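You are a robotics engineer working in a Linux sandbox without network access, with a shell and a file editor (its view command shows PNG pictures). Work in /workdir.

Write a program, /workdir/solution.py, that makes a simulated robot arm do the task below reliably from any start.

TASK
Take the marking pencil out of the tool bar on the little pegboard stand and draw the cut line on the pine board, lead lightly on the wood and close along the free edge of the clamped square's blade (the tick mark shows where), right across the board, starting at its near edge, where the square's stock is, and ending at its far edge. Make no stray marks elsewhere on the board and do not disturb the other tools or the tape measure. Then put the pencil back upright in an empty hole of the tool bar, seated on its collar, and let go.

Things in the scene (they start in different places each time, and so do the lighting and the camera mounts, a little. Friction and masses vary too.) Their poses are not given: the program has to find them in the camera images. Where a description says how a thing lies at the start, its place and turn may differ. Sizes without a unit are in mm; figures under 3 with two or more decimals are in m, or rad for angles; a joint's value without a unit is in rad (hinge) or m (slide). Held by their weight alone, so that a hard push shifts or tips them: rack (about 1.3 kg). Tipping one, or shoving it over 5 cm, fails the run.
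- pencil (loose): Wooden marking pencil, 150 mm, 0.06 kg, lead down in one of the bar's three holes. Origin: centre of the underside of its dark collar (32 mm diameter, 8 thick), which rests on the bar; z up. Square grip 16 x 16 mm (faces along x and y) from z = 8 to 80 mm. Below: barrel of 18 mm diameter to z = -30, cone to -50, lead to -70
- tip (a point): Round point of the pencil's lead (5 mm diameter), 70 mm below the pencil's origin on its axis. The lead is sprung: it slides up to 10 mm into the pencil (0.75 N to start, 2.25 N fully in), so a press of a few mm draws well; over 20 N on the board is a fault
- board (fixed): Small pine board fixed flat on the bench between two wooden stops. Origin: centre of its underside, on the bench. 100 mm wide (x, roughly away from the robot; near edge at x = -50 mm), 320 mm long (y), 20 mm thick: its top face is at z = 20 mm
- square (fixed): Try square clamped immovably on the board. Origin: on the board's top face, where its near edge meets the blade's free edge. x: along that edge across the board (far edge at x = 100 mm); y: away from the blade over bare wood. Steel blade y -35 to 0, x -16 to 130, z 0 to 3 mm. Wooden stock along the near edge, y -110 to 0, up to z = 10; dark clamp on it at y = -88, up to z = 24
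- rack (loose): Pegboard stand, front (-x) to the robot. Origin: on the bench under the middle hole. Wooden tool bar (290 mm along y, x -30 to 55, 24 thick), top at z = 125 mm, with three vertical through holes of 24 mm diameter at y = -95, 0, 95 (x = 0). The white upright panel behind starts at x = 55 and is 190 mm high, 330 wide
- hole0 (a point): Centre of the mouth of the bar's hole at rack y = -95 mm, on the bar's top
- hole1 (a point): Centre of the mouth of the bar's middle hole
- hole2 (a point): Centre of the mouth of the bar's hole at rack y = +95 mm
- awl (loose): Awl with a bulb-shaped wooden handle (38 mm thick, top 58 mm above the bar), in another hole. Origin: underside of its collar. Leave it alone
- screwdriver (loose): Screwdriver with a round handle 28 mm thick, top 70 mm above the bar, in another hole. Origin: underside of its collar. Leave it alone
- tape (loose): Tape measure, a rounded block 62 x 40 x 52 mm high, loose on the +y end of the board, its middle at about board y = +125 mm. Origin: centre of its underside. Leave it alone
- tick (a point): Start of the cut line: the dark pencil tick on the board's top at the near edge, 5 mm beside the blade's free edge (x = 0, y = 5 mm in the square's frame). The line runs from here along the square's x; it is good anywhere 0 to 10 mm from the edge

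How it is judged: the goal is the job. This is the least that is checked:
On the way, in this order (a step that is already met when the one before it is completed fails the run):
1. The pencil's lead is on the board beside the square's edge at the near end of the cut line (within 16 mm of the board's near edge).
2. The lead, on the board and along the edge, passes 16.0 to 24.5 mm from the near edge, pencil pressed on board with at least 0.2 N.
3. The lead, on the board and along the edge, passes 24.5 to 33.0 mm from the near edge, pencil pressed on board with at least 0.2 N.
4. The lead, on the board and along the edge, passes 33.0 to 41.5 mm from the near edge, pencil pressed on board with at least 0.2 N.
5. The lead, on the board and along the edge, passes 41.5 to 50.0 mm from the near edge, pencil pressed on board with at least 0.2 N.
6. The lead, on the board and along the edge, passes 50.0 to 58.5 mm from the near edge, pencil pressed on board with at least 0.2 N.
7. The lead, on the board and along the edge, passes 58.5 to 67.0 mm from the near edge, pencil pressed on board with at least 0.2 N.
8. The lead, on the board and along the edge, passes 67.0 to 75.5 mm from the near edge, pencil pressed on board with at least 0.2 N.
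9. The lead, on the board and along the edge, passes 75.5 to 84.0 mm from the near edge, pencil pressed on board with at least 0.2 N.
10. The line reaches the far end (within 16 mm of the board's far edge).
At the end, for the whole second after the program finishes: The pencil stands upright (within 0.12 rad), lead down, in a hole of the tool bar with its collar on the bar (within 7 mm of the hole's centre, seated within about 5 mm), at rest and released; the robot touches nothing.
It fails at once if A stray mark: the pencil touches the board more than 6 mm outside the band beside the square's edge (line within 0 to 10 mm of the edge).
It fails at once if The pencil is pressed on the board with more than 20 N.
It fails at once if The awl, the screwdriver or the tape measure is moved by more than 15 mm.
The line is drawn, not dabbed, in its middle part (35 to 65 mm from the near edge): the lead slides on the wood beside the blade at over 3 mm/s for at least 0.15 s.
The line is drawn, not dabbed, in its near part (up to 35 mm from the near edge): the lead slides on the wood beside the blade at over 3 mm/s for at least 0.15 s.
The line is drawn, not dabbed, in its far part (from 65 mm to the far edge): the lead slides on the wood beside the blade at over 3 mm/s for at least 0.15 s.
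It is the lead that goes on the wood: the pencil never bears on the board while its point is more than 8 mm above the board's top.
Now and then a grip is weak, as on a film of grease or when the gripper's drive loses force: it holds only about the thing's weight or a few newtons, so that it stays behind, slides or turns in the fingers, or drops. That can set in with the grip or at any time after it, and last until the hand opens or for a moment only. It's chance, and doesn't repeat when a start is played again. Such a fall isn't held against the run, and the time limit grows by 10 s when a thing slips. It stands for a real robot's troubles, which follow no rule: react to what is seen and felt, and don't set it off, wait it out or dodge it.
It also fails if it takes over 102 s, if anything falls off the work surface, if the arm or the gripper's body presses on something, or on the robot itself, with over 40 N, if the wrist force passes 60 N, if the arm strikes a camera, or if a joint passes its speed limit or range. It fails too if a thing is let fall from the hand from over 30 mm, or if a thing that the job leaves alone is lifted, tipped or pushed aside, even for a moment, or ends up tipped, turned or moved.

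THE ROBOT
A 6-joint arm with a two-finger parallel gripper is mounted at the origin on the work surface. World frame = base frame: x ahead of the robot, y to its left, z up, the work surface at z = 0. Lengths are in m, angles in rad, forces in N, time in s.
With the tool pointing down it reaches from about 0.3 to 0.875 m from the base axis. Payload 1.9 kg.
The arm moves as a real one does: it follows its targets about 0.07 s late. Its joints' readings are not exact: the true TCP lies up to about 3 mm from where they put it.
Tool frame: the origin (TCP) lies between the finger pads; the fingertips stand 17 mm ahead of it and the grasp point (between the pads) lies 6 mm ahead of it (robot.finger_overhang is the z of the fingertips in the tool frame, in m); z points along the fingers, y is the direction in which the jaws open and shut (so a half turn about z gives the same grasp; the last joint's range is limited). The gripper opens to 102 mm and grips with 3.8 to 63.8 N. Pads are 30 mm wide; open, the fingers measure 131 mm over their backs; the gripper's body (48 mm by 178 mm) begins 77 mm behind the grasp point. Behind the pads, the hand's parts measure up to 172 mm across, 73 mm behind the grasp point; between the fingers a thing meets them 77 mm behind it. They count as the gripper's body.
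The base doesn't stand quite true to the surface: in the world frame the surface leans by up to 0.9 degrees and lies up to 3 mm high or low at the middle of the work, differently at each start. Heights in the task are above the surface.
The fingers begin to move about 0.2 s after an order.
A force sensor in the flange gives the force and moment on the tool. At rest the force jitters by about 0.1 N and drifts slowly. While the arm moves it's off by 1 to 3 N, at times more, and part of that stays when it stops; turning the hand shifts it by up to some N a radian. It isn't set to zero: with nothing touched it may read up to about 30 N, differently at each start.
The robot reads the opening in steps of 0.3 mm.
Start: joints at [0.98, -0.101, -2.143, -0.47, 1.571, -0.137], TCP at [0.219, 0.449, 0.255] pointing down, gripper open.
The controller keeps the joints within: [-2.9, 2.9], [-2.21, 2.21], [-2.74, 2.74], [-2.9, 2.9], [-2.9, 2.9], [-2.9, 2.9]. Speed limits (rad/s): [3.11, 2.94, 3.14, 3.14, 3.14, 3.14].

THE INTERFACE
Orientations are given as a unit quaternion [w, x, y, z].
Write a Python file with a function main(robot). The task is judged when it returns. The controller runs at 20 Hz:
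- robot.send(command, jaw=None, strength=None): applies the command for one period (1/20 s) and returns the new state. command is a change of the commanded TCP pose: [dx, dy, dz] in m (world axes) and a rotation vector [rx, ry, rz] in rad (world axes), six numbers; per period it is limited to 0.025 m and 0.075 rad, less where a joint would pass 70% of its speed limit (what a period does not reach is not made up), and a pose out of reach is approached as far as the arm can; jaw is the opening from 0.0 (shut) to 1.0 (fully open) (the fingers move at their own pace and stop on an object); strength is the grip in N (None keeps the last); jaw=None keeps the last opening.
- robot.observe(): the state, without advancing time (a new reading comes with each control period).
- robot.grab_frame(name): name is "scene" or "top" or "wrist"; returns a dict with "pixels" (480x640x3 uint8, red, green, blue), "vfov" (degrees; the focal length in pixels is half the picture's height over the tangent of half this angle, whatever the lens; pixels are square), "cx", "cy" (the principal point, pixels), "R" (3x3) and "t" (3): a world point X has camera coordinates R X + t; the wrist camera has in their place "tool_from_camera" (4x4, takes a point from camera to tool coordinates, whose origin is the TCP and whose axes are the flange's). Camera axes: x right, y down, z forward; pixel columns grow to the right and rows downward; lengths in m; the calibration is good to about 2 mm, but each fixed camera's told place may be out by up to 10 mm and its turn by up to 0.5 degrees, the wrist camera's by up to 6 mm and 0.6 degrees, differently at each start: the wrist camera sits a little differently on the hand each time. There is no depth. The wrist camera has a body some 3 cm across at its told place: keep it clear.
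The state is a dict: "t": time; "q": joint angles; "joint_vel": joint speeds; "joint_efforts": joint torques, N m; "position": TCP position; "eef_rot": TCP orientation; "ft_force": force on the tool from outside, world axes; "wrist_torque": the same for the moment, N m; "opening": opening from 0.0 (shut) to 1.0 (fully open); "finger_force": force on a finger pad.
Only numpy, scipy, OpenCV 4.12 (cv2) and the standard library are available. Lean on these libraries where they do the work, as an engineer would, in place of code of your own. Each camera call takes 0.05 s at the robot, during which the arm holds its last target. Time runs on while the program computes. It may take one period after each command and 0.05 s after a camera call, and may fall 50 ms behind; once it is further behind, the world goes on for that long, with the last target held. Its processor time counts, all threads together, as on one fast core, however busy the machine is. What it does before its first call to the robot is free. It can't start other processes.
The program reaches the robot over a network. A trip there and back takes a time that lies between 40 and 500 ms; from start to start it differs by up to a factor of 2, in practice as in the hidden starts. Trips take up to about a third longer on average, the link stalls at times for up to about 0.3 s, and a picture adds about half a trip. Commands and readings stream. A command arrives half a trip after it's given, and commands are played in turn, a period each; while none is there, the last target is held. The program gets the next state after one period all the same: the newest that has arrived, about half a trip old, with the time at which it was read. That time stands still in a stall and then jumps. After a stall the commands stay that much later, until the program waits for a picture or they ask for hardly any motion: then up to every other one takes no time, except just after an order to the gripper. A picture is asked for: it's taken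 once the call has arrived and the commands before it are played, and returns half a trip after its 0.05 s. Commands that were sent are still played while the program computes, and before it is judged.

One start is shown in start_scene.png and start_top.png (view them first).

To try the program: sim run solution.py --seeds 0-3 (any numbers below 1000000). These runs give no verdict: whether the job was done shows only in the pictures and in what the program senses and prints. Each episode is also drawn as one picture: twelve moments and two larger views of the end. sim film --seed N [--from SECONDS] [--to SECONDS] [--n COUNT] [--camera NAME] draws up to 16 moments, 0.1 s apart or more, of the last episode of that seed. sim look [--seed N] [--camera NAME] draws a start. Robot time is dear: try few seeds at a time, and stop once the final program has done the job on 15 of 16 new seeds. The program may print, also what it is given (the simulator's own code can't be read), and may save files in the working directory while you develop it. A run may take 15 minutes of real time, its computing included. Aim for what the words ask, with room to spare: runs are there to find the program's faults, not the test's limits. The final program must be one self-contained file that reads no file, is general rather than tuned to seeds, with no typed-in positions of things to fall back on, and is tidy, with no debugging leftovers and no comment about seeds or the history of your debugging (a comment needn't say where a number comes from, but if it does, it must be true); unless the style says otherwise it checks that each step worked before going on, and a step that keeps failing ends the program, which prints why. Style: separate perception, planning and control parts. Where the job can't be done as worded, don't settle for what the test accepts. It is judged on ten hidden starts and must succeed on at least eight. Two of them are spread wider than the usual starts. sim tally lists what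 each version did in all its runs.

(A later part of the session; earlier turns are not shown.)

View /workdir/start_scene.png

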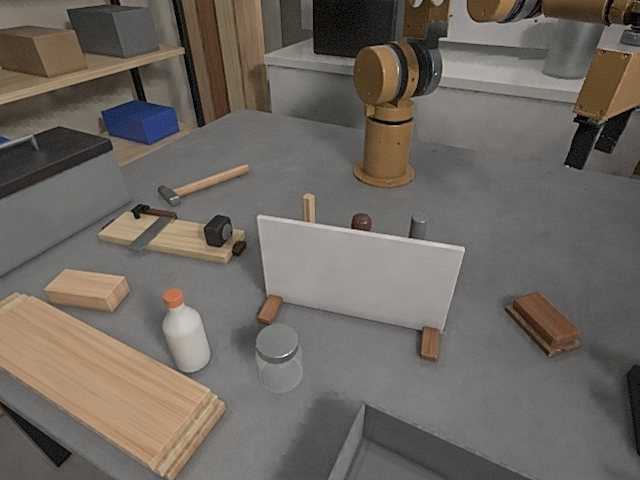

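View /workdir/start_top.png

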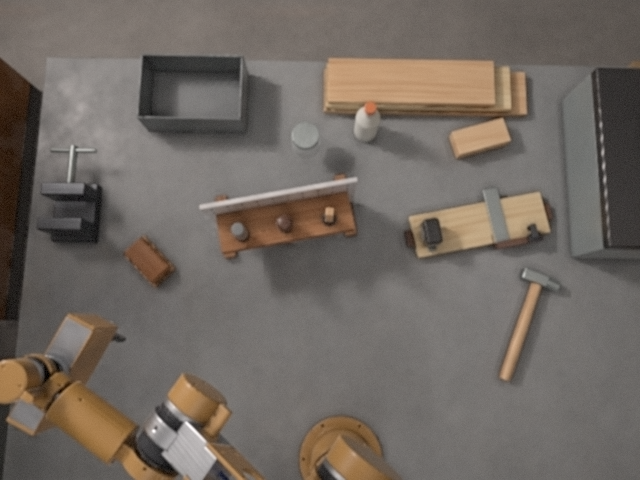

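```bash
cd /workdir; python3 show.py data/r_15944699814.pkl "[7,8,9,12,13,14]" z; cp m1.png m2.png; python3 show.py data/r_15956467101.pkl "[10,11,12,13,14,15]" z; ls pics | tail -8; cat > t14.py <<'E'
exec(open('t12.py').read().split("for fn in")[0])
fr,P,o,S,W,h=ld('data/r_15944699814.pkl'); log=pickle.load(open('data/r_15944699814.pkl','rb'))[1]
held=pose([0,0,.046])@pose(rotvec=(np.pi,0,0))
for k in (7,8,9,12,13,14):
    AG.clear(); p=P[k]; print(k,fr[k][2]['t'],fr[k][2]['finger_force'],apply(track_held(p,S.camera_from_tool(p),held,0,k in(7,12)),TIP)*1e3,AG)
print([(round(s['t'],2),round(s['finger_force'])) for c,k,s in log if 13<s['t']<17 and s['finger_force']<35])
E
python3 t14.py
```

View /workdir/m1.png

View /workdir/m2.png

```text
30
20
look_6.png
look_7.png
look_8.png
look_9.png
part_0_12.png
part_1_13.png
part_2_16.png
part_3_14.png
7 14.1 39.750900864601135 [ -1.1   1.2 117.9] [0.74, 0.71, 0.71, 0.71]
8 15.775 40.00087022781372 [ -1.4   0.9 120.3] [0.65, 0.67, 0.67, 0.67]
9 16.6167 39.999743700027466 [ -1.6   0.6 120.1] [0.72, 0.69, 0.7, 0.49]
12 27.5917 39.72985625267029 [ -1.1   1.6 117.8] [0.76, 0.78, 0.76, 0.77]
13 29.2667 19.751434922218323 [ -1.3   1.  118.3] [0.69, 0.67, 0.69, 0.68]
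14 30.05 19.7514009475708 [ -1.5   0.6 118.2] [0.68, 0.67, 0.68, 0.57]
[(15.35, 10), (15.39, 7)]
```

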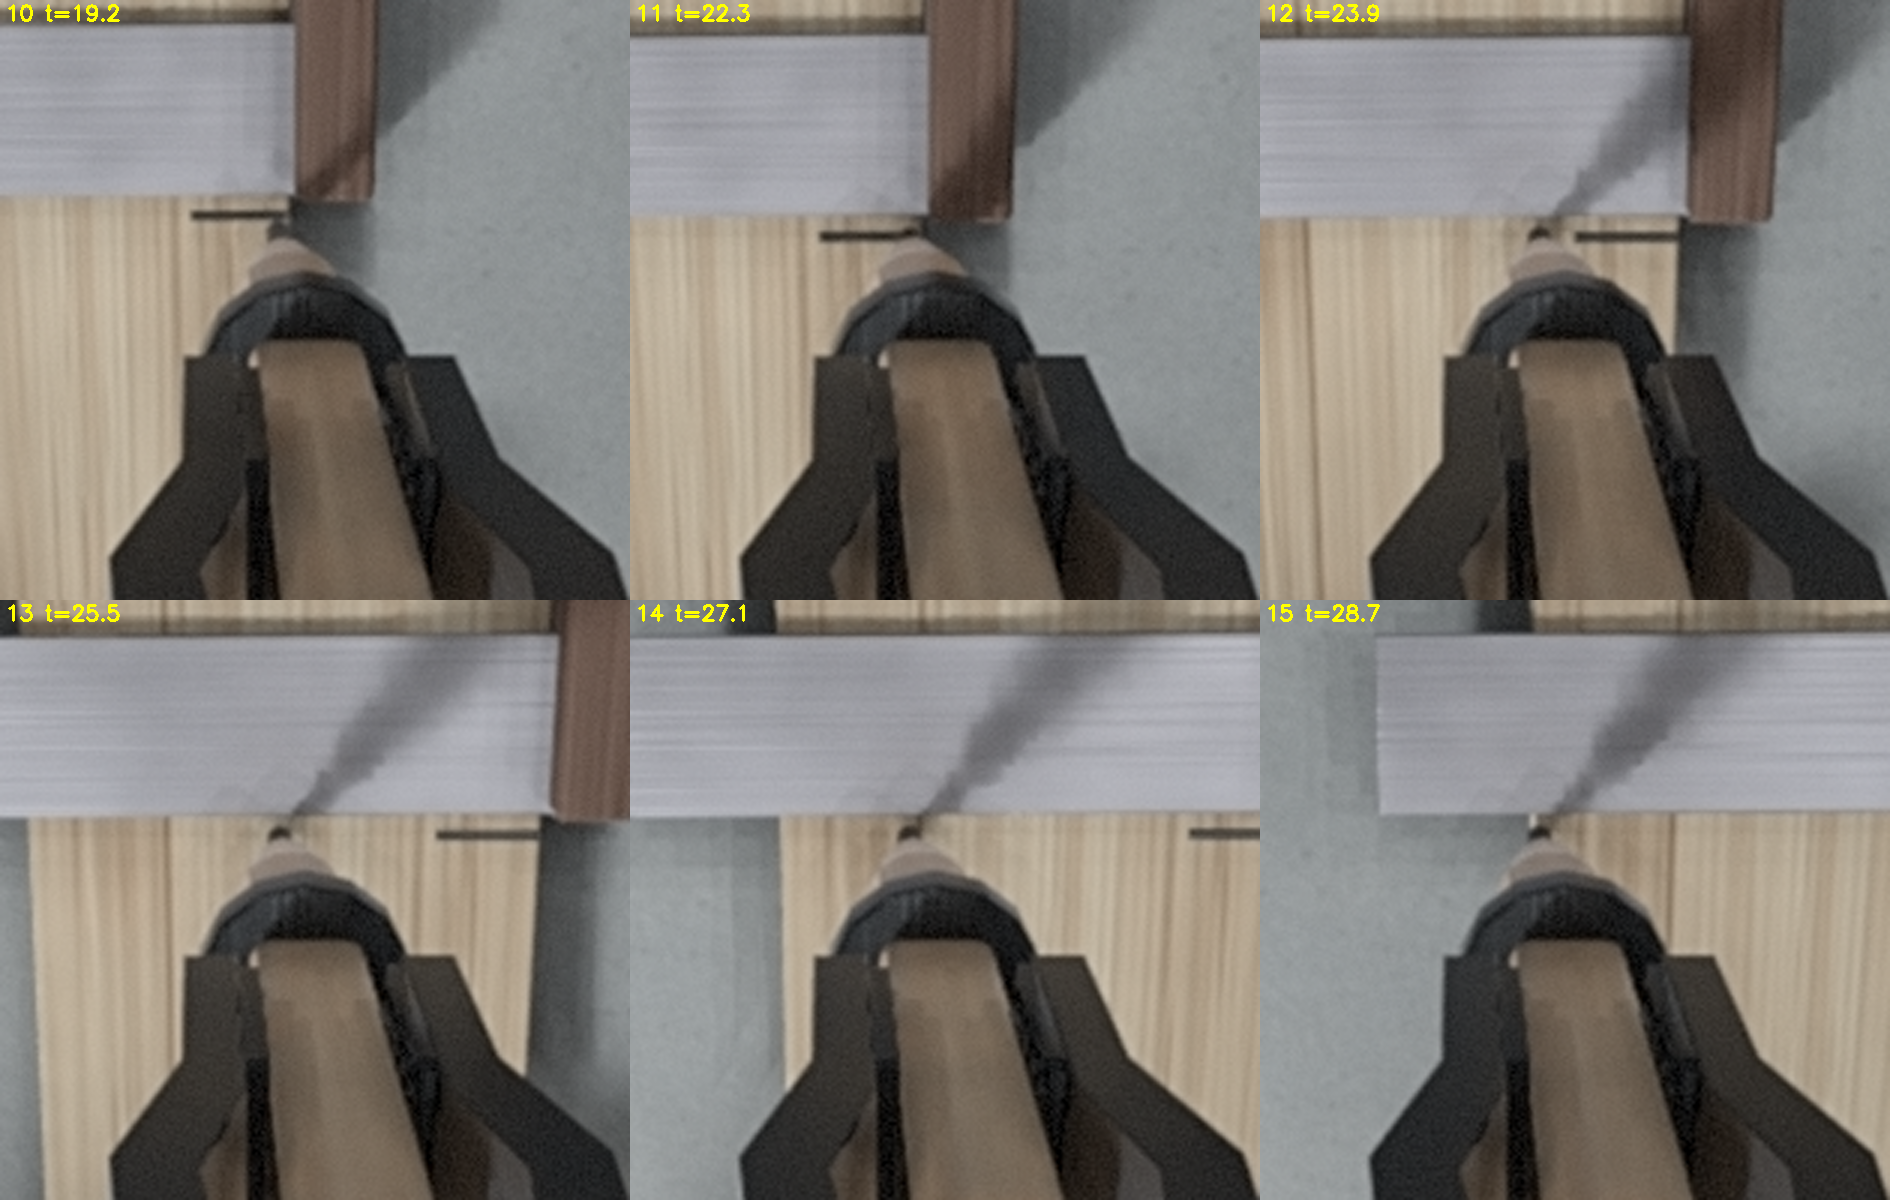

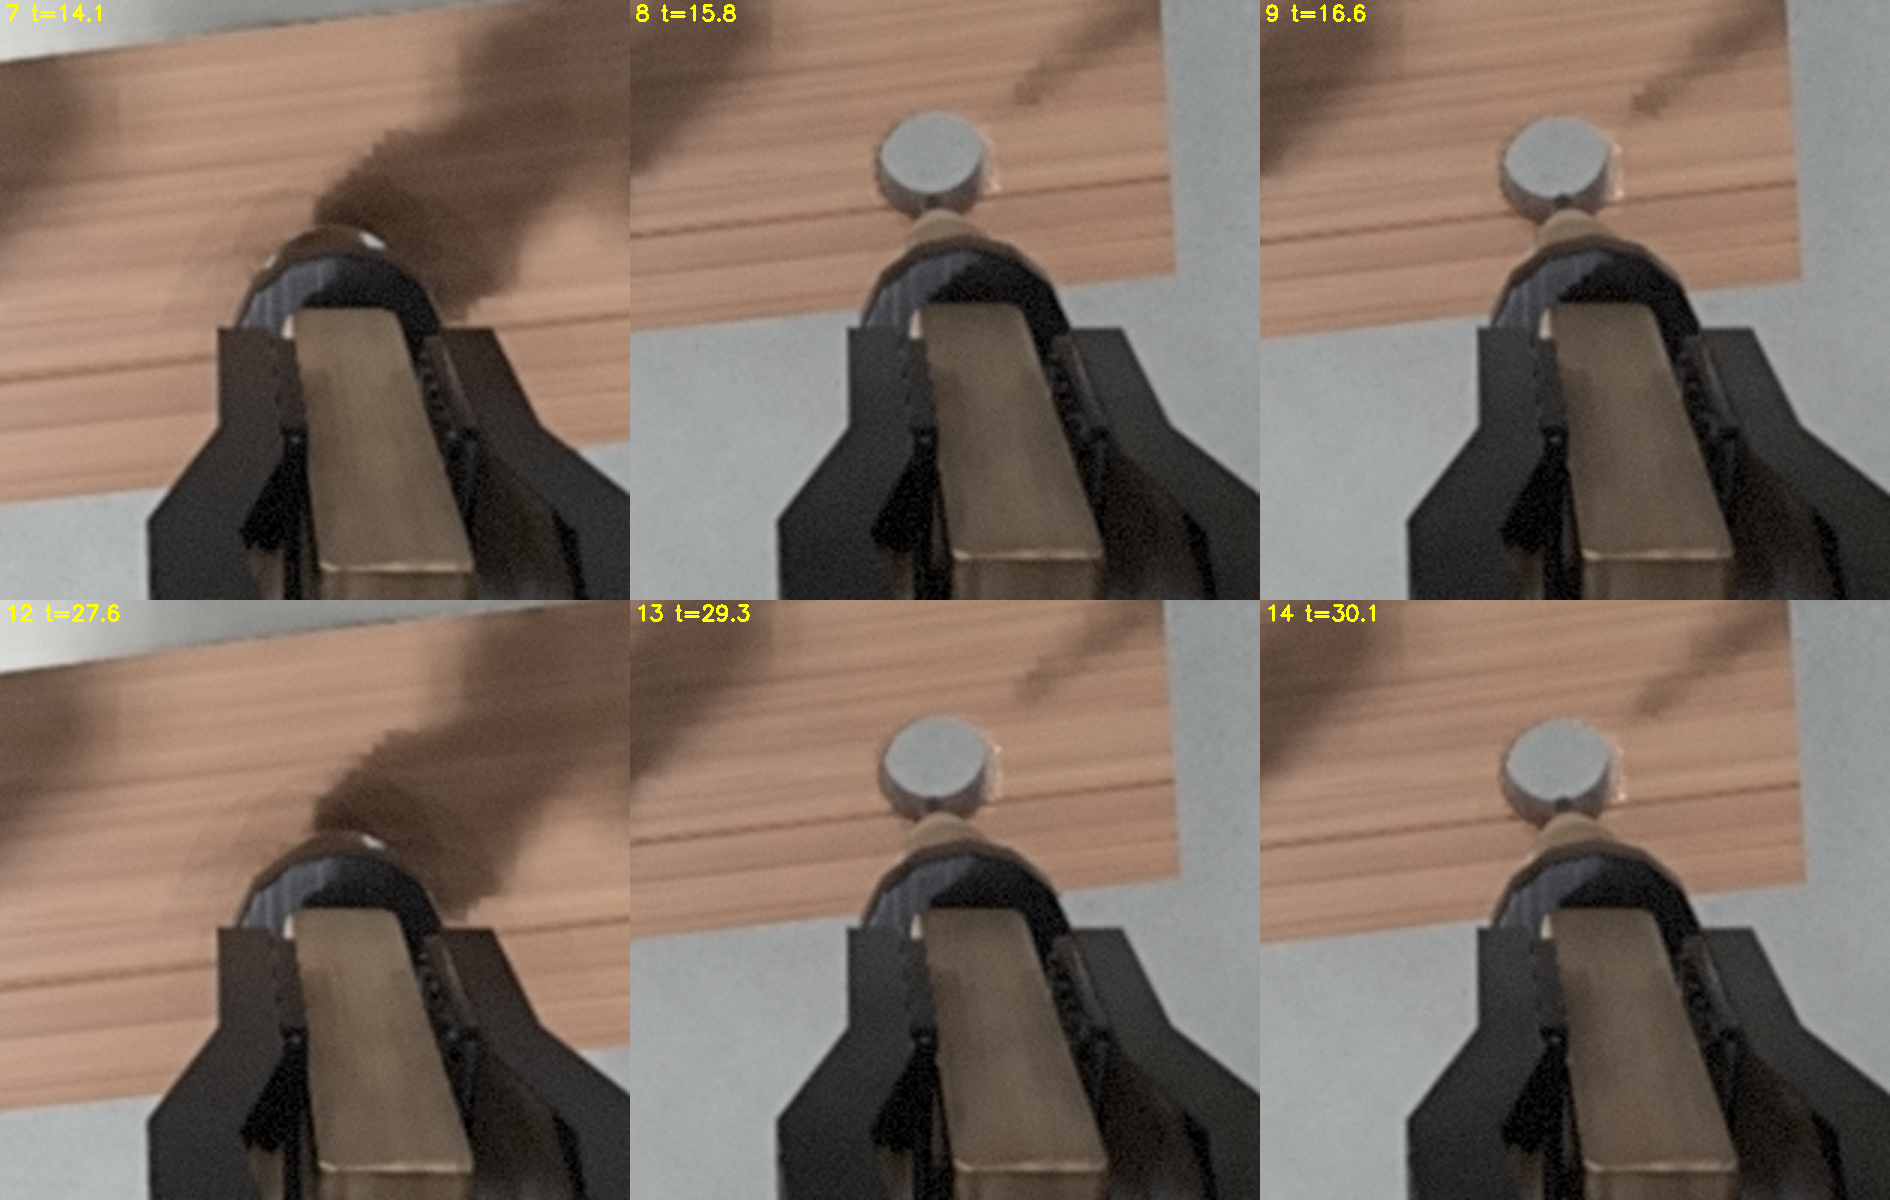

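```bash
cd /workdir; python3 - <<'E'
s=open('solution.py').read()
def rep(a,b):
    global s
    assert s.count(a)==1,(s.count(a),a); s=s.replace(a,b)
rep('abs(change[2]) > 3 * MM','abs(change[2]) > 4.5 * MM')
rep('> GRIP_FORCE / 2','> 0.7 * GRIP_FORCE')
rep('for depth in (9.5 * MM, 3 * MM):','for depth in (9.5 * MM, 2 * MM):')
rep('contact_height(samples, -0.5 * MM)','contact_height(samples, 0.0)')
rep('steps[best] > 0.5 else','steps[best] > 0.45 else')
rep('p[..., :2] / p[..., 2:] * self.focal','p[..., :2] / np.maximum(p[..., 2:], 0.02) * self.focal')
i=s.index('        if z > 4 * MM:'); j=s.index('        print("Taking a new grip')
s=s[:i]+'''        upright = self.pencil_in(self.survey["square"])[2, 2] > np.cos(0.06)
        if z < 2.5 * MM and not (upright and 0 < x < BOARD_WIDTH and 2 * MM < y < 10 * MM):
            return
        arm.move(self.on_line(np.clip(x, 5 * MM, BOARD_WIDTH - 5 * MM), z), speed=0.04, accel=0.3)
'''+s[j:]
open('solution.py','w').write(s)
E
for s in $(seq 100 139); do sim look --seed $s --camera top; done | sed 's/picture: //' > looks.txt
cat > t15.py <<'E'
exec(open('replay.py').read())
fr=pickle.load(open('data/r_15956467101.pkl','rb'))[0][0]; ims=[]
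_m=Overview.match; sc=[]
def m(s,l): r=_m(s,l); sc.append(round(float(r[0]),2)); return r
Overview.match=m
for fn in open('looks.txt').read().split():
    im=cv2.imread(fn); f=dict(fr[1]); f['pixels']=im[...,::-1].copy(); p=Picture(f,fr[2]); o=Overview(p); r=o.rack(); b,q=o.board_and_square()
    for T,c in ((r,box((-30,55),(-145,145),(125,))),(b,box((-50,50),(-160,160),(20,))),(q,box((-16,130),(-35,0),(3,)))):
        cv2.polylines(im,[cv2.convexHull(np.int32(p.project(p.from_world@T,c)))],True,(0,255,0))
    ims.append(im[110:320,110:600])
print(min(sc[::2]),min(sc[1::2]))
cv2.imwrite('m1.png',np.vstack([np.hstack(ims[i:i+5]) for i in range(0,40,5)]))
E
python3 t15.py; cat solution.py
```

View /workdir/m1.png

```text
0.64 0.44
"""Take the marking pencil from its stand, rule the cut line along the square, put it back.

Three parts: perception (camera pictures to poses), control (smooth, force-guarded motion)
and planning (the steps of the job, with their checks and recoveries).
Poses are 4x4 matrices; lengths are in m unless they go through MM, box() or rings().
"""
from collections import namedtuple
from functools import partial
from itertools import product

import cv2
import numpy as np
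from scipy.optimize import least_squares
from scipy.spatial.transform import Rotation

MM = 1e-3
UP = np.array([0.0, 0.0, 1.0])


class Failure(Exception):
    """A step that cannot be completed; the message says why."""


class Dropped(Exception):
    """The pencil has left the hand."""


# ---------------------------------------------------------------- geometry

def pose(position=(0, 0, 0), rotvec=(0, 0, 0)):
    T = np.eye(4)
    T[:3, :3] = cv2.Rodrigues(np.array(rotvec, float))[0]
    T[:3, 3] = position
    return T


def inverse(T):
    return np.linalg.inv(T)


def apply(T, points):
    return np.asarray(points) @ T[:3, :3].T + T[:3, 3]


def shifted(T, offset):
    return pose(offset) @ T


def nudge(x):
    return pose(x[:3], x[3:])


def turned(T, yaw):
    """T turned on the spot about the vertical."""
    return pose(T[:3, 3], (0, 0, yaw)) @ pose(-T[:3, 3]) @ T


def small_turn(T):
    return np.array([T[2, 1] - T[1, 2], T[0, 2] - T[2, 0], T[1, 0] - T[0, 1]]) / 2


def rotvec_of(T):
    return Rotation.from_matrix(T[:3, :3]).as_rotvec()


def yaw_of(T):
    return np.arctan2(T[1, 0], T[0, 0])


def wrap(angle):
    return (angle + np.pi) % (2 * np.pi) - np.pi


def hand_down(position, yaw):
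    """Tool pose with the fingers pointing down and the camera's side (tool x) towards yaw."""
    return pose(position, (0, 0, yaw)) @ pose(rotvec=(np.pi, 0, 0))


def lying_pose(position, heading, slope=0.0):
    """Pose of a pencil that lies with its point towards heading and its top end raised by slope."""
    return pose(position, (heading + np.pi / 2) * UP) @ pose(rotvec=(slope - np.pi / 2, 0, 0))


def heading_of(pencil):
    """Compass direction of a lying pencil's point."""
    return azimuth(-pencil[:3, 2])


def azimuth(point):
    return np.arctan2(point[1], point[0])


def swing(a, b):
    """The least rotation that takes unit vector a to unit vector b."""
    return Rotation.align_vectors([b], [a])[0].as_rotvec()


def tool_pose(state):
    return pose(state["position"], Rotation.from_quat(state["eef_rot"], scalar_first=True).as_rotvec())


def box(x, y, z):
    """Corners of a box whose extents are given in mm."""
    return np.array([(a, b, c) for a in x for b in y for c in z], float) * MM


def rings(*sections, n=24):
    """Points on circles about the z axis, each given as (radius, z) in mm."""
    a = np.linspace(0, 2 * np.pi, n, endpoint=False)
    return np.vstack([np.c_[r * np.cos(a), r * np.sin(a), np.full(n, z)] for r, z in sections]) * MM


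# Sizes, each in its thing's own frame; the pencil's edges are bevelled.
BAR_TOP, BOARD_TOP, BOARD_WIDTH = 125 * MM, 20 * MM, 100 * MM
HOLES = np.array([(0, y, 125) for y in (-95, 0, 95)]) * MM
TIP = np.array([0, 0, -70]) * MM
COLLAR_RADIUS = 16 * MM
GRIP = np.vstack([box((-8, 8), (-7, 7), (8, 79)), box((-7, 7), (-8, 8), (8, 79)), box((-7, 7), (-7, 7), (80,))])
COLLAR = rings((14.9, 0), (15.7, 0.8), (15.7, 7.2), (14.9, 8))
BARREL = rings((9, 0), (9, -30), (4, -50))
LEAD = rings((2.5, -50), (2.5, -67.5), (1.7, -69.3))
GRASP_POINT = 6 * MM
JAW_SPAN = 102 * MM


# ---------------------------------------------------------------- perception

WARM = np.array([1.0, 0.0, -1.0])    # colour weights that tell wood from grey
LIGHT = np.full(3, 1 / 3)
ANY = np.zeros(3)                    # stands for a change of colour of either sign

# Silhouette samples: points on a thing, their outward normals in the picture, and colour
# weights under which the inside is brighter than the outside.
Edges = namedtuple("Edges", "points normals weights")


class Picture:
    """A camera frame; a wrist frame also keeps the state of the hand that took it."""

    def __init__(self, frame, state):
        self.rgb = frame["pixels"].astype(np.float32)
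        self.focal = self.rgb.shape[0] / 2 / np.tan(np.radians(frame["vfov"]) / 2)
        self.centre = np.array([frame["cx"], frame["cy"]])
        self.tool = tool_pose(state)
        self.gap = state["opening"] * JAW_SPAN
        if "tool_from_camera" in frame:
            self.told_mount = np.array(frame["tool_from_camera"])
        else:
            self.from_world = np.vstack([np.c_[frame["R"], frame["t"]], [0, 0, 0, 1]])

    def project(self, camera_from_thing, points):
        p = apply(camera_from_thing, points)
        return p[..., :2] / np.maximum(p[..., 2:], 0.02) * self.focal + self.centre

    def sample(self, uv):
        flat = uv.reshape(-1, uv.shape[-2], 2).astype(np.float32)
        colours = cv2.remap(self.rgb, flat, None, cv2.INTER_LINEAR, borderMode=cv2.BORDER_REPLICATE)
        return colours.reshape(*uv.shape[:-1], 3)

    def silhouette(self, T, corners, margin=0):
        """Mask of a convex solid, grown by margin pixels."""
        mask = np.zeros(self.rgb.shape[:2], np.uint8)
        hull = cv2.convexHull(np.int32(np.round(self.project(T, corners))))
        cv2.fillConvexPoly(mask, hull, 1)
        if margin:
            cv2.polylines(mask, [hull], True, int(margin > 0), 2 * abs(margin))
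        return mask > 0


def within(mask, uv):
    """Which pixel positions fall on a mask; those outside the picture do not."""
    u, v = np.round(uv[..., 0]).astype(int), np.round(uv[..., 1]).astype(int)
    uc, vc = np.clip(u, 0, mask.shape[1] - 1), np.clip(v, 0, mask.shape[0] - 1)
    return mask[vc, uc] & (u == uc) & (v == vc)


def outline(picture, T, corners, weights, step=4):
    """Edges along the silhouette of a convex solid, about step pixels apart."""
    uv = picture.project(T, corners)
    start = cv2.convexHull(uv.astype(np.float32), returnPoints=False).ravel()
    end = np.roll(start, -1)
    along = uv[end] - uv[start]
    length = np.hypot(*along.T)
    walked = np.cumsum(length)
    at = np.arange(step / 2, walked[-1], step)
    side = np.searchsorted(walked, at)
    back = ((walked[side] - at) / length[side])[:, None]
    points = corners[start[side]] * back + corners[end[side]] * (1 - back)
    normals = along[side, ::-1] * [1, -1] / length[side, None]
    return Edges(points, normals, np.tile(weights, (len(at), 1)))


def select(edges, keep):
    return Edges(*(field[keep] for field in edges))


def join(*parts):
    return Edges(*(np.vstack(fields) for fields in zip(*parts)))


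def bar_edges(picture, T):
    bar = outline(picture, T, box((-30, 55), (-145, 145), (101, 125)), WARM, 6)
    panel = outline(picture, T, box((55, 56), (-165, 165), (125, 190)), LIGHT - WARM / 2, 8)
    x, y, z = panel.points.T / MM
    hides_bar = (z > 189) & (abs(y) < 135) & (x < 55.5) & (inverse(T)[0, 3] > 60 * MM)
    return join(select(bar, bar.points[:, 0] < 40 * MM), select(panel, hides_bar))


def square_edges(picture, T):
    board = outline(picture, T, box((0, 100), (-90, 70), (-20, 0)), WARM)
    x, y, _ = board.points.T / MM
    free = ((y > 10) & (y < 69)) | ((y > -89) & (y < -40) & (x > 50))
    blade = outline(picture, T, box((-16, 130), (-35, 0), (0, 3)), -WARM)
    return join(select(board, free), select(blade, abs(blade.points[:, 0] - 51 * MM) < 45 * MM))


def seen_past(mask, picture, T, edges):
    """The edges that are in the picture and not behind the mask."""
    return select(edges, within(~mask, picture.project(T, edges.points)))


def hand_mask(picture, camera_from_tool, margin):
    """The pixels that the fingers and the gripper's body cover."""
    half = picture.gap / MM / 2
    mask = picture.silhouette(camera_from_tool, box((0, 26), (-90, 90), (-90, -71)), margin)
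    for side in (-1, 1):
        finger = np.vstack([box((-15, 15), side * np.array([half, half + 12]), (17,)),
                            box((-15, 15), side * np.array([half, half + 30]), (-30, -71))])
        mask |= picture.silhouette(camera_from_tool, finger, margin)
    return mask


def fingertip_edges(picture, T):
    """The tips and backs of the two fingers, dark against the bench."""
    parts = []
    for side in (-1, 1):
        half = picture.gap / MM / 2
        finger = outline(picture, T, box((13,), side * np.array([half + 3, half + 9.5]), (-3, 17)), -LIGHT, 2)
        _, y, z = finger.points.T / MM
        parts.append(select(finger, (z > -2) & (abs(y) > half + 4)))
    return join(*parts)


def standing_pencil_edges(picture, T):
    collar = outline(picture, T, COLLAR, -LIGHT, 3)
    grip = outline(picture, T, GRIP, LIGHT, 2)
    return join(seen_past(picture.silhouette(T, GRIP, 2), picture, T, collar),
                seen_past(~picture.silhouette(T, COLLAR, -2), picture, T, grip))


def held_pencil_edges(picture, T, hand, press, in_hole):
    """The pencil seen from its top end, between the fingers, with the lead pressed in by press."""
    # At this slant the grip's edges show just inside its bevels.
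    grip = outline(picture, T, box((-7.2, 7.2), (-7.3, 7.3), (8, 79)), WARM + LIGHT / 2, 2)
    end = outline(picture, T, box((-7.3, 7.3), (-6, 6), (79.5,)), ANY, 3)
    flank = (grip.normals[:, 0] > 0.8) & (np.arange(len(grip.points)) % 3 == 0)
    parts = [select(grip, flank | (grip.normals[:, 1] < -0.8)), select(end, abs(end.normals[:, 1]) > 0.8)]
    hidden = hand | picture.silhouette(T, GRIP, 2)
    solids = [(rings((15.5, 7.5)), -LIGHT, 5), (COLLAR, -LIGHT, 5)]
    if not in_hole:
        solids += [(BARREL, WARM, 2), (LEAD + press * UP, -LIGHT, 1)]
    for solid, weights, step in solids:
        parts.append(seen_past(hidden, picture, T, outline(picture, T, solid, weights, step)))
        hidden = hidden | picture.silhouette(T, solid, 1)
    return join(*parts)


def fallen_pencil_edges(picture, T):
    wood = join(outline(picture, T, GRIP, WARM), outline(picture, T, BARREL, WARM))
    collar, lead = outline(picture, T, COLLAR, -LIGHT, 2), outline(picture, T, LEAD, -LIGHT, 2)
    return join(seen_past(picture.silhouette(T, COLLAR, 2), picture, T, wood), collar, lead)


def strength(step, weights):
    """How strongly colour steps (inside less outside) show the expected edges."""
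    either = 0.5 * abs(step @ LIGHT) + 0.7 * abs(step @ WARM)
    return np.where(weights.any(-1), (step * weights).sum(-1), either)


def find_edges(picture, T, edges, reach):
    """Look for each edge up to reach pixels either side; gives those found and their pixels."""
    uv = picture.project(T, edges.points)
    steps = np.arange(-reach - 1.5, reach + 1.6, 0.5)
    tangents = edges.normals[:, ::-1] * [-1, 1]
    colours = sum(picture.sample((uv + k * tangents)[:, None] + steps[:, None] * edges.normals[:, None])
                  for k in (-1, 0, 1)) / 3
    drop = strength(colours[:, :-4] - colours[:, 4:], edges.weights[:, None])
    best = drop[:, 1:-1].argmax(1) + 1
    before, peak, after = (drop[np.arange(len(best)), best + k] for k in (-1, 0, 1))
    offset = steps[best + 2] + 0.25 * (before - after) / np.minimum(before - 2 * peak + after, -1e-6)
    found = (peak > 8) & (peak >= before) & (peak >= after)
    return select(edges, found), (uv + offset[:, None] * edges.normals)[found]


def misfit(picture, T, edges, pixels):
    return ((picture.project(T, edges.points) - pixels) * edges.normals).sum(1)


def contrast(picture, uv, edges):
    """Mean capped contrast (0 to 1) across edges laid at uv, which may have leading axes."""
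    step = picture.sample(uv - 1.5 * edges.normals) - picture.sample(uv + 1.5 * edges.normals)
    return np.clip(strength(step, edges.weights) / 25, -1, 1).mean(-1)


def best_shift(picture, T, edges, radius, step):
    """Slide a thing across the picture to where its edges fit best; gives score and new pose."""
    grid = np.arange(-radius, radius + 0.1, step)
    shifts = np.dstack(np.meshgrid(grid, grid)).reshape(-1, 2)
    scores = contrast(picture, picture.project(T, edges.points) + shifts[:, None], edges)
    depth = apply(T, edges.points)[:, 2].mean()
    return scores.max(), shifted(T, np.r_[shifts[scores.argmax()] * depth / picture.focal, 0])


def pine_and_red(rgb, grey):
    """How much each colour looks like pale pine, like the red-brown bar, like the white panel."""
    r, g, b = np.moveaxis(rgb / grey, -1, 0)
    total = r + g + b + 0.15
    red, yellow, light = (r - g) / total, (g - b) / total, total / 3
    ramp = lambda value, full: np.clip(value / full, 0, 1).astype(np.float32)
    return (ramp(yellow, 0.05) * ramp(light - 0.6, 0.3) * ramp(1.8 * yellow - red, 0.03),
            ramp(red - 0.7 * yellow, 0.06) * ramp(red, 0.08),
            ramp(light - 1.1, 0.3) * ramp(0.12 - red - yellow, 0.12))


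class Overview:
    """Rough poses of the rack and the square, by template matching in the top picture."""

    CELL = 5 * MM

    def __init__(self, picture):
        self.picture = picture
        self.grey = np.median(picture.rgb[::4, ::4].reshape(-1, 3), axis=0)
        self.xs, self.ys = np.arange(0.15, 0.95, self.CELL), np.arange(-0.75, 0.75, self.CELL)

    def colours(self, points):
        return pine_and_red(self.picture.sample(self.picture.project(self.picture.from_world, points)), self.grey)

    def plane(self, z):
        x, y = np.meshgrid(self.xs, self.ys, indexing="ij")
        return self.colours(np.dstack([x, y, np.full_like(x, z)]))

    def match(self, layers):
        """Best pose of a template: per map, weighted rectangles (x0, x1, y0, y1 in mm, weight)."""
        grid = np.arange(-40, 41) * self.CELL / MM
        x, y = np.meshgrid(grid, grid, indexing="ij")
        best = (-np.inf, None)
        for yaw in np.radians(np.arange(-63, 64, 3)):
            u, v = x * np.cos(yaw) + y * np.sin(yaw), y * np.cos(yaw) - x * np.sin(yaw)
            score = 0
            for image, rectangles in layers:
                kernel = np.zeros(x.shape, np.float32)
                for x0, x1, y0, y1, weight in rectangles:
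                    inside = (u > x0) & (u < x1) & (v > y0) & (v < y1)
                    kernel[inside] += weight / inside.sum()
                score = score + cv2.filter2D(image, -1, kernel, borderType=cv2.BORDER_CONSTANT)
            i, j = np.unravel_index(score.argmax(), score.shape)
            if score[i, j] > best[0]:
                best = (score[i, j], pose((self.xs[i], self.ys[j], 0), (0, 0, yaw)))
        return best

    def rack(self):
        _, red, white = self.plane(BAR_TOP)
        score, rack = self.match([
            (red, [(-30, 50, -145, 145, 1), (-60, -36, -145, 145, -0.4),
                   (-30, 50, 150, 175, -0.2), (-30, 50, -175, -150, -0.2)]),
            (white, [(55, 85, -165, 165, 0.4)])])
        if score < 0.35:
            raise Failure("the rack is not to be seen in the top picture")
        return rack

    def board_and_square(self):
        pine, _, _ = self.plane(BOARD_TOP)
< truncated lines 374-1118 >
...e(self):
        self.open_jaws()
        self.arm.travel(backed_off(self.arm.target, STAND_OFF), speed=0.15)

    def check_grip(self, press=0.0):
        """See how the pencil sits in the hand, and note any sign of a weak grip; gives the picture."""
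        picture = self.arm.picture()
        point = apply(self.pencil_in(self.hole), TIP)
        in_hole = point[2] < 0 and np.hypot(*point[:2]) < 12 * MM
        held = track_held(picture, self.survey.camera_from_tool(picture), self.gripped, press, in_hole)
        self.held_in_sight = held is not None
        if self.held_in_sight:
            self.held = held
            change = apply(inverse(self.gripped) @ held, TIP) - TIP
            if abs(change[2]) > 4.5 * MM or np.hypot(*change[:2]) > 6 * MM:
                print(f"The pencil has slipped: its point moved {np.linalg.norm(change) / MM:.0f} mm.")
                self.gripped, self.weak_grip = held, True
        if not self.grip_is_firm():
            self.weak_grip = True
        return picture

    def pencil_in(self, frame):
        return inverse(frame) @ self.arm.target @ self.held

    # At the rack

    def take_pencil(self):
        arm, survey = self.arm, self.survey
        for _ in range(4):
            grasp = plan_pickup(self.space, survey["pencil"], yaw_of(self.hole))
            arm.jaws(OPEN_GAP, GRIP_FORCE)
            survey.add("pencil", self.look(backed_off(grasp, STAND_OFF)), (4, 2))
            grasp = plan_pickup(self.space, survey["pencil"], yaw_of(grasp))
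            survey.forget("pencil")
            if self.take_hold(grasp, survey["pencil"], standing=True):
                self.move_collar(95 * MM, speed=0.12, accel=0.4)
                arm.settle()
                self.check_grip()
                if not self.weak_grip:
                    return
                self.put_back()
            if not self.find_standing_pencil():
                raise Dropped()
        raise Failure("the pencil cannot be lifted out of its hole")

    def seating_yaw(self):
        yaw = plan_seating(self.space, self.held, self.hole)
        if yaw is None:
            raise Failure("there is no room to put the pencil back")
        return yaw

    def over_hole(self, yaw, height):
        """Hand pose with the collar at a height above the pencil's hole."""
        return upright_hand(self.held, self.hole @ pose(height * UP), yaw)

    def move_collar(self, height, **limits):
        """Move the collar to a height above the bar, straight along the hole's axis."""
        drop = self.pencil_in(self.hole)[2, 3] - height
        return self.arm.move(shifted(self.arm.target, -drop * self.hole[:3, 2]), **limits)

    def put_back(self):
        """Lower the pencil into the hole below it, seat it and let go."""
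        arm = self.arm
        yaw = coordinates(arm.target)[5]
        slanted = abs(self.held[2, 2]) < np.cos(0.25)
        for _ in range(3):
            if self.pencil_in(self.hole)[2, 3] > 70 * MM:
                arm.travel(self.over_hole(yaw, 90 * MM), speed=0.12, accel=0.4)
                picture = self.check_grip()
                hole = self.survey.sight_hole(picture, HOLES[self.hole_index], self.held)
                if self.pencil_in(hole)[2, 3] > 70 * MM:
                    arm.move(upright_hand(self.held, hole @ pose(78 * MM * UP), yaw), speed=0.05, accel=0.3)
            if slanted:
                arm.jaws(0, SLANTED_GRIP_FORCE)
            if self.move_collar(14 * MM, speed=0.03 if slanted else 0.05, accel=0.3, guard=7):
                # Held lightly, the pencil gives way in the fingers once its collar meets the bar.
                arm.jaws(0, LIGHT_GRIP_FORCE)
                self.move_collar(-MM, speed=0.02, accel=0.2, guard=6)
                return self.release()
            arm.jaws(0, GRIP_FORCE)
            arm.wait(0.3)
            self.check_grip()
            if self.pencil_in(self.hole)[2, 3] < 10 * MM:
                return self.release()
            self.move_collar(100 * MM, speed=0.08)
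            arm.settle()
            self.check_grip()
        raise Failure("the pencil does not go into its hole")

    # Between rack and board

    def rack_to_board(self):
        """Hand poses that carry the pencil over bare bench, in front of the tools and the tape."""
        rack, square = self.survey["rack"], self.survey["square"]
        points = taut([apply(rack, HOLES[self.hole_index] + (-0.12, 0, 0.1)), apply(rack, (-0.12, -0.16, 0.2)),
                       apply(self.space.bench, (-0.12, 0.15, 0.18)), apply(square, (-0.05, 0, 0.15))])
        walked = np.r_[0, np.cumsum(np.linalg.norm(np.diff(points, axis=0), axis=1))]
        yaws = np.interp(walked, [0, walked[-1] + 0.05], [yaw_of(rack), self.drawing_yaw()])
        return [upright_hand(self.held, pose(within_reach(point, 0.32)), yaw) for point, yaw in zip(points, yaws)]

    def carry_to_board(self):
        self.arm.travel(*self.rack_to_board(), self.on_line(self.line_reached, 0.05), speed=0.3, accel=0.7)
        self.check_grip()

    def carry_to_rack(self):
        self.arm.travel(self.on_line(LINE_END - 0.02, 0.07), *self.rack_to_board()[::-1],
                        self.over_hole(self.seating_yaw(), 0.105), speed=0.3, accel=0.7)
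        self.check_grip()

    # At the board

    def drawing_yaw(self):
        """Jaws along the line, so that the lead's drag cannot turn the pencil between the pads."""
        return yaw_of(self.survey["square"]) - np.pi / 2

    def on_line(self, x, height, y=LINE_OFFSET):
        """Hand pose with the unpressed point at a place in the square's frame."""
        return upright_hand(self.held, self.survey["square"] @ pose((x, y, height) - TIP), self.drawing_yaw())

    def tip_place(self):
        return apply(self.pencil_in(self.survey["square"]), TIP)

    def raise_by(self, distance, **limits):
        return self.arm.move(shifted(self.arm.target, distance * self.survey["square"][:3, 2]), **limits)

    def feel_along(self, distance):
        """Creep up or down; gives samples of the point's height over the board and the upward force."""
        start = self.tip_place()[2]
        self.raise_by(distance, speed=0.005, accel=0.2, guard=6)
        self.arm.settle()
        from_world = inverse(self.survey["square"])
        samples = [(apply(from_world @ tool_pose(state) @ self.held, TIP)[2], state["ft_force"][2])
                   for state in self.arm.trace]
        return [sample for sample in samples if abs(sample[0] - start) > 0.3 * MM]

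    def touch_down(self):
        """Press the lead on the line where drawing is to go on; False if the board is not felt."""
        arm = self.arm
        arm.travel(self.on_line(self.line_reached, 12 * MM), speed=0.1, accel=0.3)
        self.survey.add("square", self.check_grip(), (4, 2))
        if self.weak_grip:
            return False
        arm.move(self.on_line(self.line_reached, 5 * MM), speed=0.03, accel=0.2)
        arm.settle(MM)
        samples = []
        for depth in (9.5 * MM, 2 * MM):
            samples += self.feel_along(-depth)
            contact = contact_height(samples, 0.0)
            if contact is not None:
                self.raise_by(min(contact, 2 * MM) - PRESS - self.tip_place()[2], speed=0.01, accel=0.2)
                return True
        print("The board was not felt where it should be.")
        return False

    def stroke(self):
        """Draw the pressed lead along the blade, steering by sight; False if it has to break off."""
        arm = self.arm
        stops = [x for x in np.linspace(LINE_START, LINE_END, 5) if x > self.line_reached - MM]
        for x, next_x in zip(stops, stops[1:] + [None]):
            arm.settle()
            picture = self.check_grip(PRESS)
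            self.survey.add("square", picture, (4, 2))
            square = self.survey["square"]
            seen = seen_on_plane(inverse(self.survey.camera_from_world(picture)),
                                 apply(picture.tool @ self.held, TIP + PRESS * UP), square)
            if self.weak_grip or np.hypot(seen[0] - x, seen[1] - LINE_OFFSET) > 4 * MM:
                return False
            if next_x is None:
                return True
            self.line_reached = x
            step = square[:3, :3] @ (next_x - seen[0], LINE_OFFSET - seen[1], 0)
            if not arm.move(shifted(arm.target, step), speed=0.025, accel=0.15, guard=6):
                return False

    def lead_is_pressed(self):
        """Ease off and feel for the spring letting go; if in doubt, feel again on the way back down."""
        expected = self.tip_place()[2] + PRESS
        return any(contact_height(self.feel_along(sign * (PRESS + 3.5 * MM)), expected) is not None
                   for sign in (1, -1))

    def regrip(self):
        """Stand the pencil on the line and take hold of it anew."""
        arm = self.arm
        x, y, z = self.tip_place()
        upright = self.pencil_in(self.survey["square"])[2, 2] > np.cos(0.06)
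        if z < 2.5 * MM and not (upright and 0 < x < BOARD_WIDTH and 2 * MM < y < 10 * MM):
            return
        arm.move(self.on_line(np.clip(x, 5 * MM, BOARD_WIDTH - 5 * MM), z), speed=0.04, accel=0.3)
        print("Taking a new grip with the pencil standing on the line.")
        self.raise_by(-1.5 * MM - z, speed=0.03, accel=0.2, guard=5)
        arm.settle(MM)
        arm.jaws(22 * MM, GRIP_FORCE)
        arm.wait(0.05)
        arm.jaws(0, GRIP_FORCE)
        arm.wait(0.5)
        self.check_grip()
        self.gripped = self.held

    def lift_off(self):
        """Raise the point clear of the board, with a new grip if the old one is weak."""
        for _ in range(6):
            if self.weak_grip:
                self.regrip()
            self.weak_grip = False
            self.raise_by(max(10 * MM - self.tip_place()[2], 0), speed=0.04, accel=0.2)
            self.arm.settle()
            self.check_grip()
            if not self.weak_grip:
                return
        raise Failure("the pencil keeps slipping in the fingers")

    def rule_line(self):
        for _ in range(6):
            if self.touch_down() and self.stroke():
                self.line_drawn = self.lead_is_pressed()
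                self.line_reached = LINE_START
            self.lift_off()
            if self.line_drawn:
                return
            print(f"Going on with the line from {self.line_reached / MM:.0f} mm.")
        raise Failure("the line cannot be drawn")

    # After a fall

    def recover_pencil(self):
        """Get a dropped pencil back into its hole."""
        arm = self.arm
        self.survey.forget("pencil")
        for _ in range(3):
            arm.jaws(OPEN_GAP, GRIP_FORCE)
            if np.linalg.norm(arm.target[:2, 3] - self.hole[:2, 3]) < 0.03 and self.find_standing_pencil():
                return
            arm.travel(*self.route(self.home), speed=0.45, accel=1.2)
            arm.jaws(JAW_SPAN)
            spot = self.overview.new_dark_spot(arm.picture("top"), self.hole)
            try:
                if spot is not None:
                    self.right_pencil(spot)
                if self.find_standing_pencil():
                    return
            except Dropped:
                print("The pencil has dropped again.")
        raise Failure("the dropped pencil cannot be recovered")

    def route(self, goal):
        return plan_route(self.space, self.arm.target, goal, self.held if self.arm.carrying else None)

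    def find_fallen_pencil(self, spot):
        """Survey the pencil lying near a spot; False if it is not seen."""
        survey, ground = self.survey, self.space.ground(spot)
        survey.forget("fallen")
        view = viewpoint(ground, 0.18, azimuth(ground), 0.04)
        view[:3, 3] = within_reach(view[:3, 3], 0.34)
        while self.space.clearance(view) < 30 * MM and view[2, 3] < SAFE_HEIGHT:
            view = shifted(view, 25 * MM * UP)
        if not survey.search_fallen(self.look(*self.route(view)), ground):
            return False
        if abs(survey["fallen"][2, 2]) > 0.2 or survey["fallen"][2, 3] > ground[2] + 25 * MM:    # propped up
            survey.add("fallen", self.look(shifted(view, 0.07 * view[:3, 0])), needed=0.3)
        return True

    def pick_fallen(self, way):
        """Take a last look at the fallen pencil and pick it up; False if that fails."""
        survey = self.survey
        self.arm.jaws(OPEN_GAP)
        picture = self.look(*self.route(backed_off(way(survey["fallen"]), STAND_OFF)))
        seen = survey.add("fallen", picture, (8, 4, 2), needed=0.5)
        if not seen:
            survey.align("fallen", picture, np.arange(-14, 15, 2), 36, 2)
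            seen = survey.add("fallen", picture, (6, 4, 2), needed=0.45)
        survey.forget("fallen")
        grasp = way(survey["fallen"])
        if not seen or self.space.clearance(grasp) < 0:
            return False
        self.arm.move(backed_off(grasp, 40 * MM), speed=0.1, accel=0.5)
        return self.take_hold(grasp, survey["fallen"], standing=False)

    def relay_pencil(self):
        """Lay the fallen pencil where it can be righted; False if it is not picked up."""
        arm, survey = self.arm, self.survey
        plan = plan_relaying(self.space, survey["fallen"], self.hole, self.overview.bare_bench)
        if plan is None:
            raise Failure("the dropped pencil lies where the hand cannot take it")
        way, laid = plan
        if not self.pick_fallen(way):
            return False
        release = way(laid)
        low_end = apply(release @ self.held, np.vstack([COLLAR, GRIP, LEAD]))[:, 2].min()
        release = shifted(release, (max(laid[2, 3] - COLLAR_RADIUS - low_end, 0) + 4 * MM) * UP)
        arm.travel(*self.route(shifted(release, 15 * MM * UP)))
        arm.move(release, speed=0.025, accel=0.2, guard=5)
        self.release()
        survey.expect("fallen", laid)
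        return True

    def right_pencil(self, spot):
        """Pick up the pencil lying near a spot and stand it in its hole."""
        found = self.find_fallen_pencil(spot)
        for _ in range(4):
            if not found:
                return
            way = plan_righting(self.space, self.survey["fallen"], self.hole)
            if way is None:
                if self.relay_pencil():
                    continue
            elif self.pick_fallen(way):
                if self.held_in_sight:
                    self.arm.travel(*self.route(self.over_hole(self.seating_yaw(), 0.11)))
                    self.check_grip()
                    return self.put_back()
                self.arm.move(shifted(self.arm.target, -12 * MM * UP), speed=0.02, guard=5)
                self.release()
            found = self.find_fallen_pencil(self.survey["fallen"][:3, 3])


def main(robot):
    job = Job(robot)
    try:
        job.run()
        print("Done: the line is drawn and the pencil is back in its hole.")
    except Failure as failure:
        print(f"Stopped: {failure}.")
```

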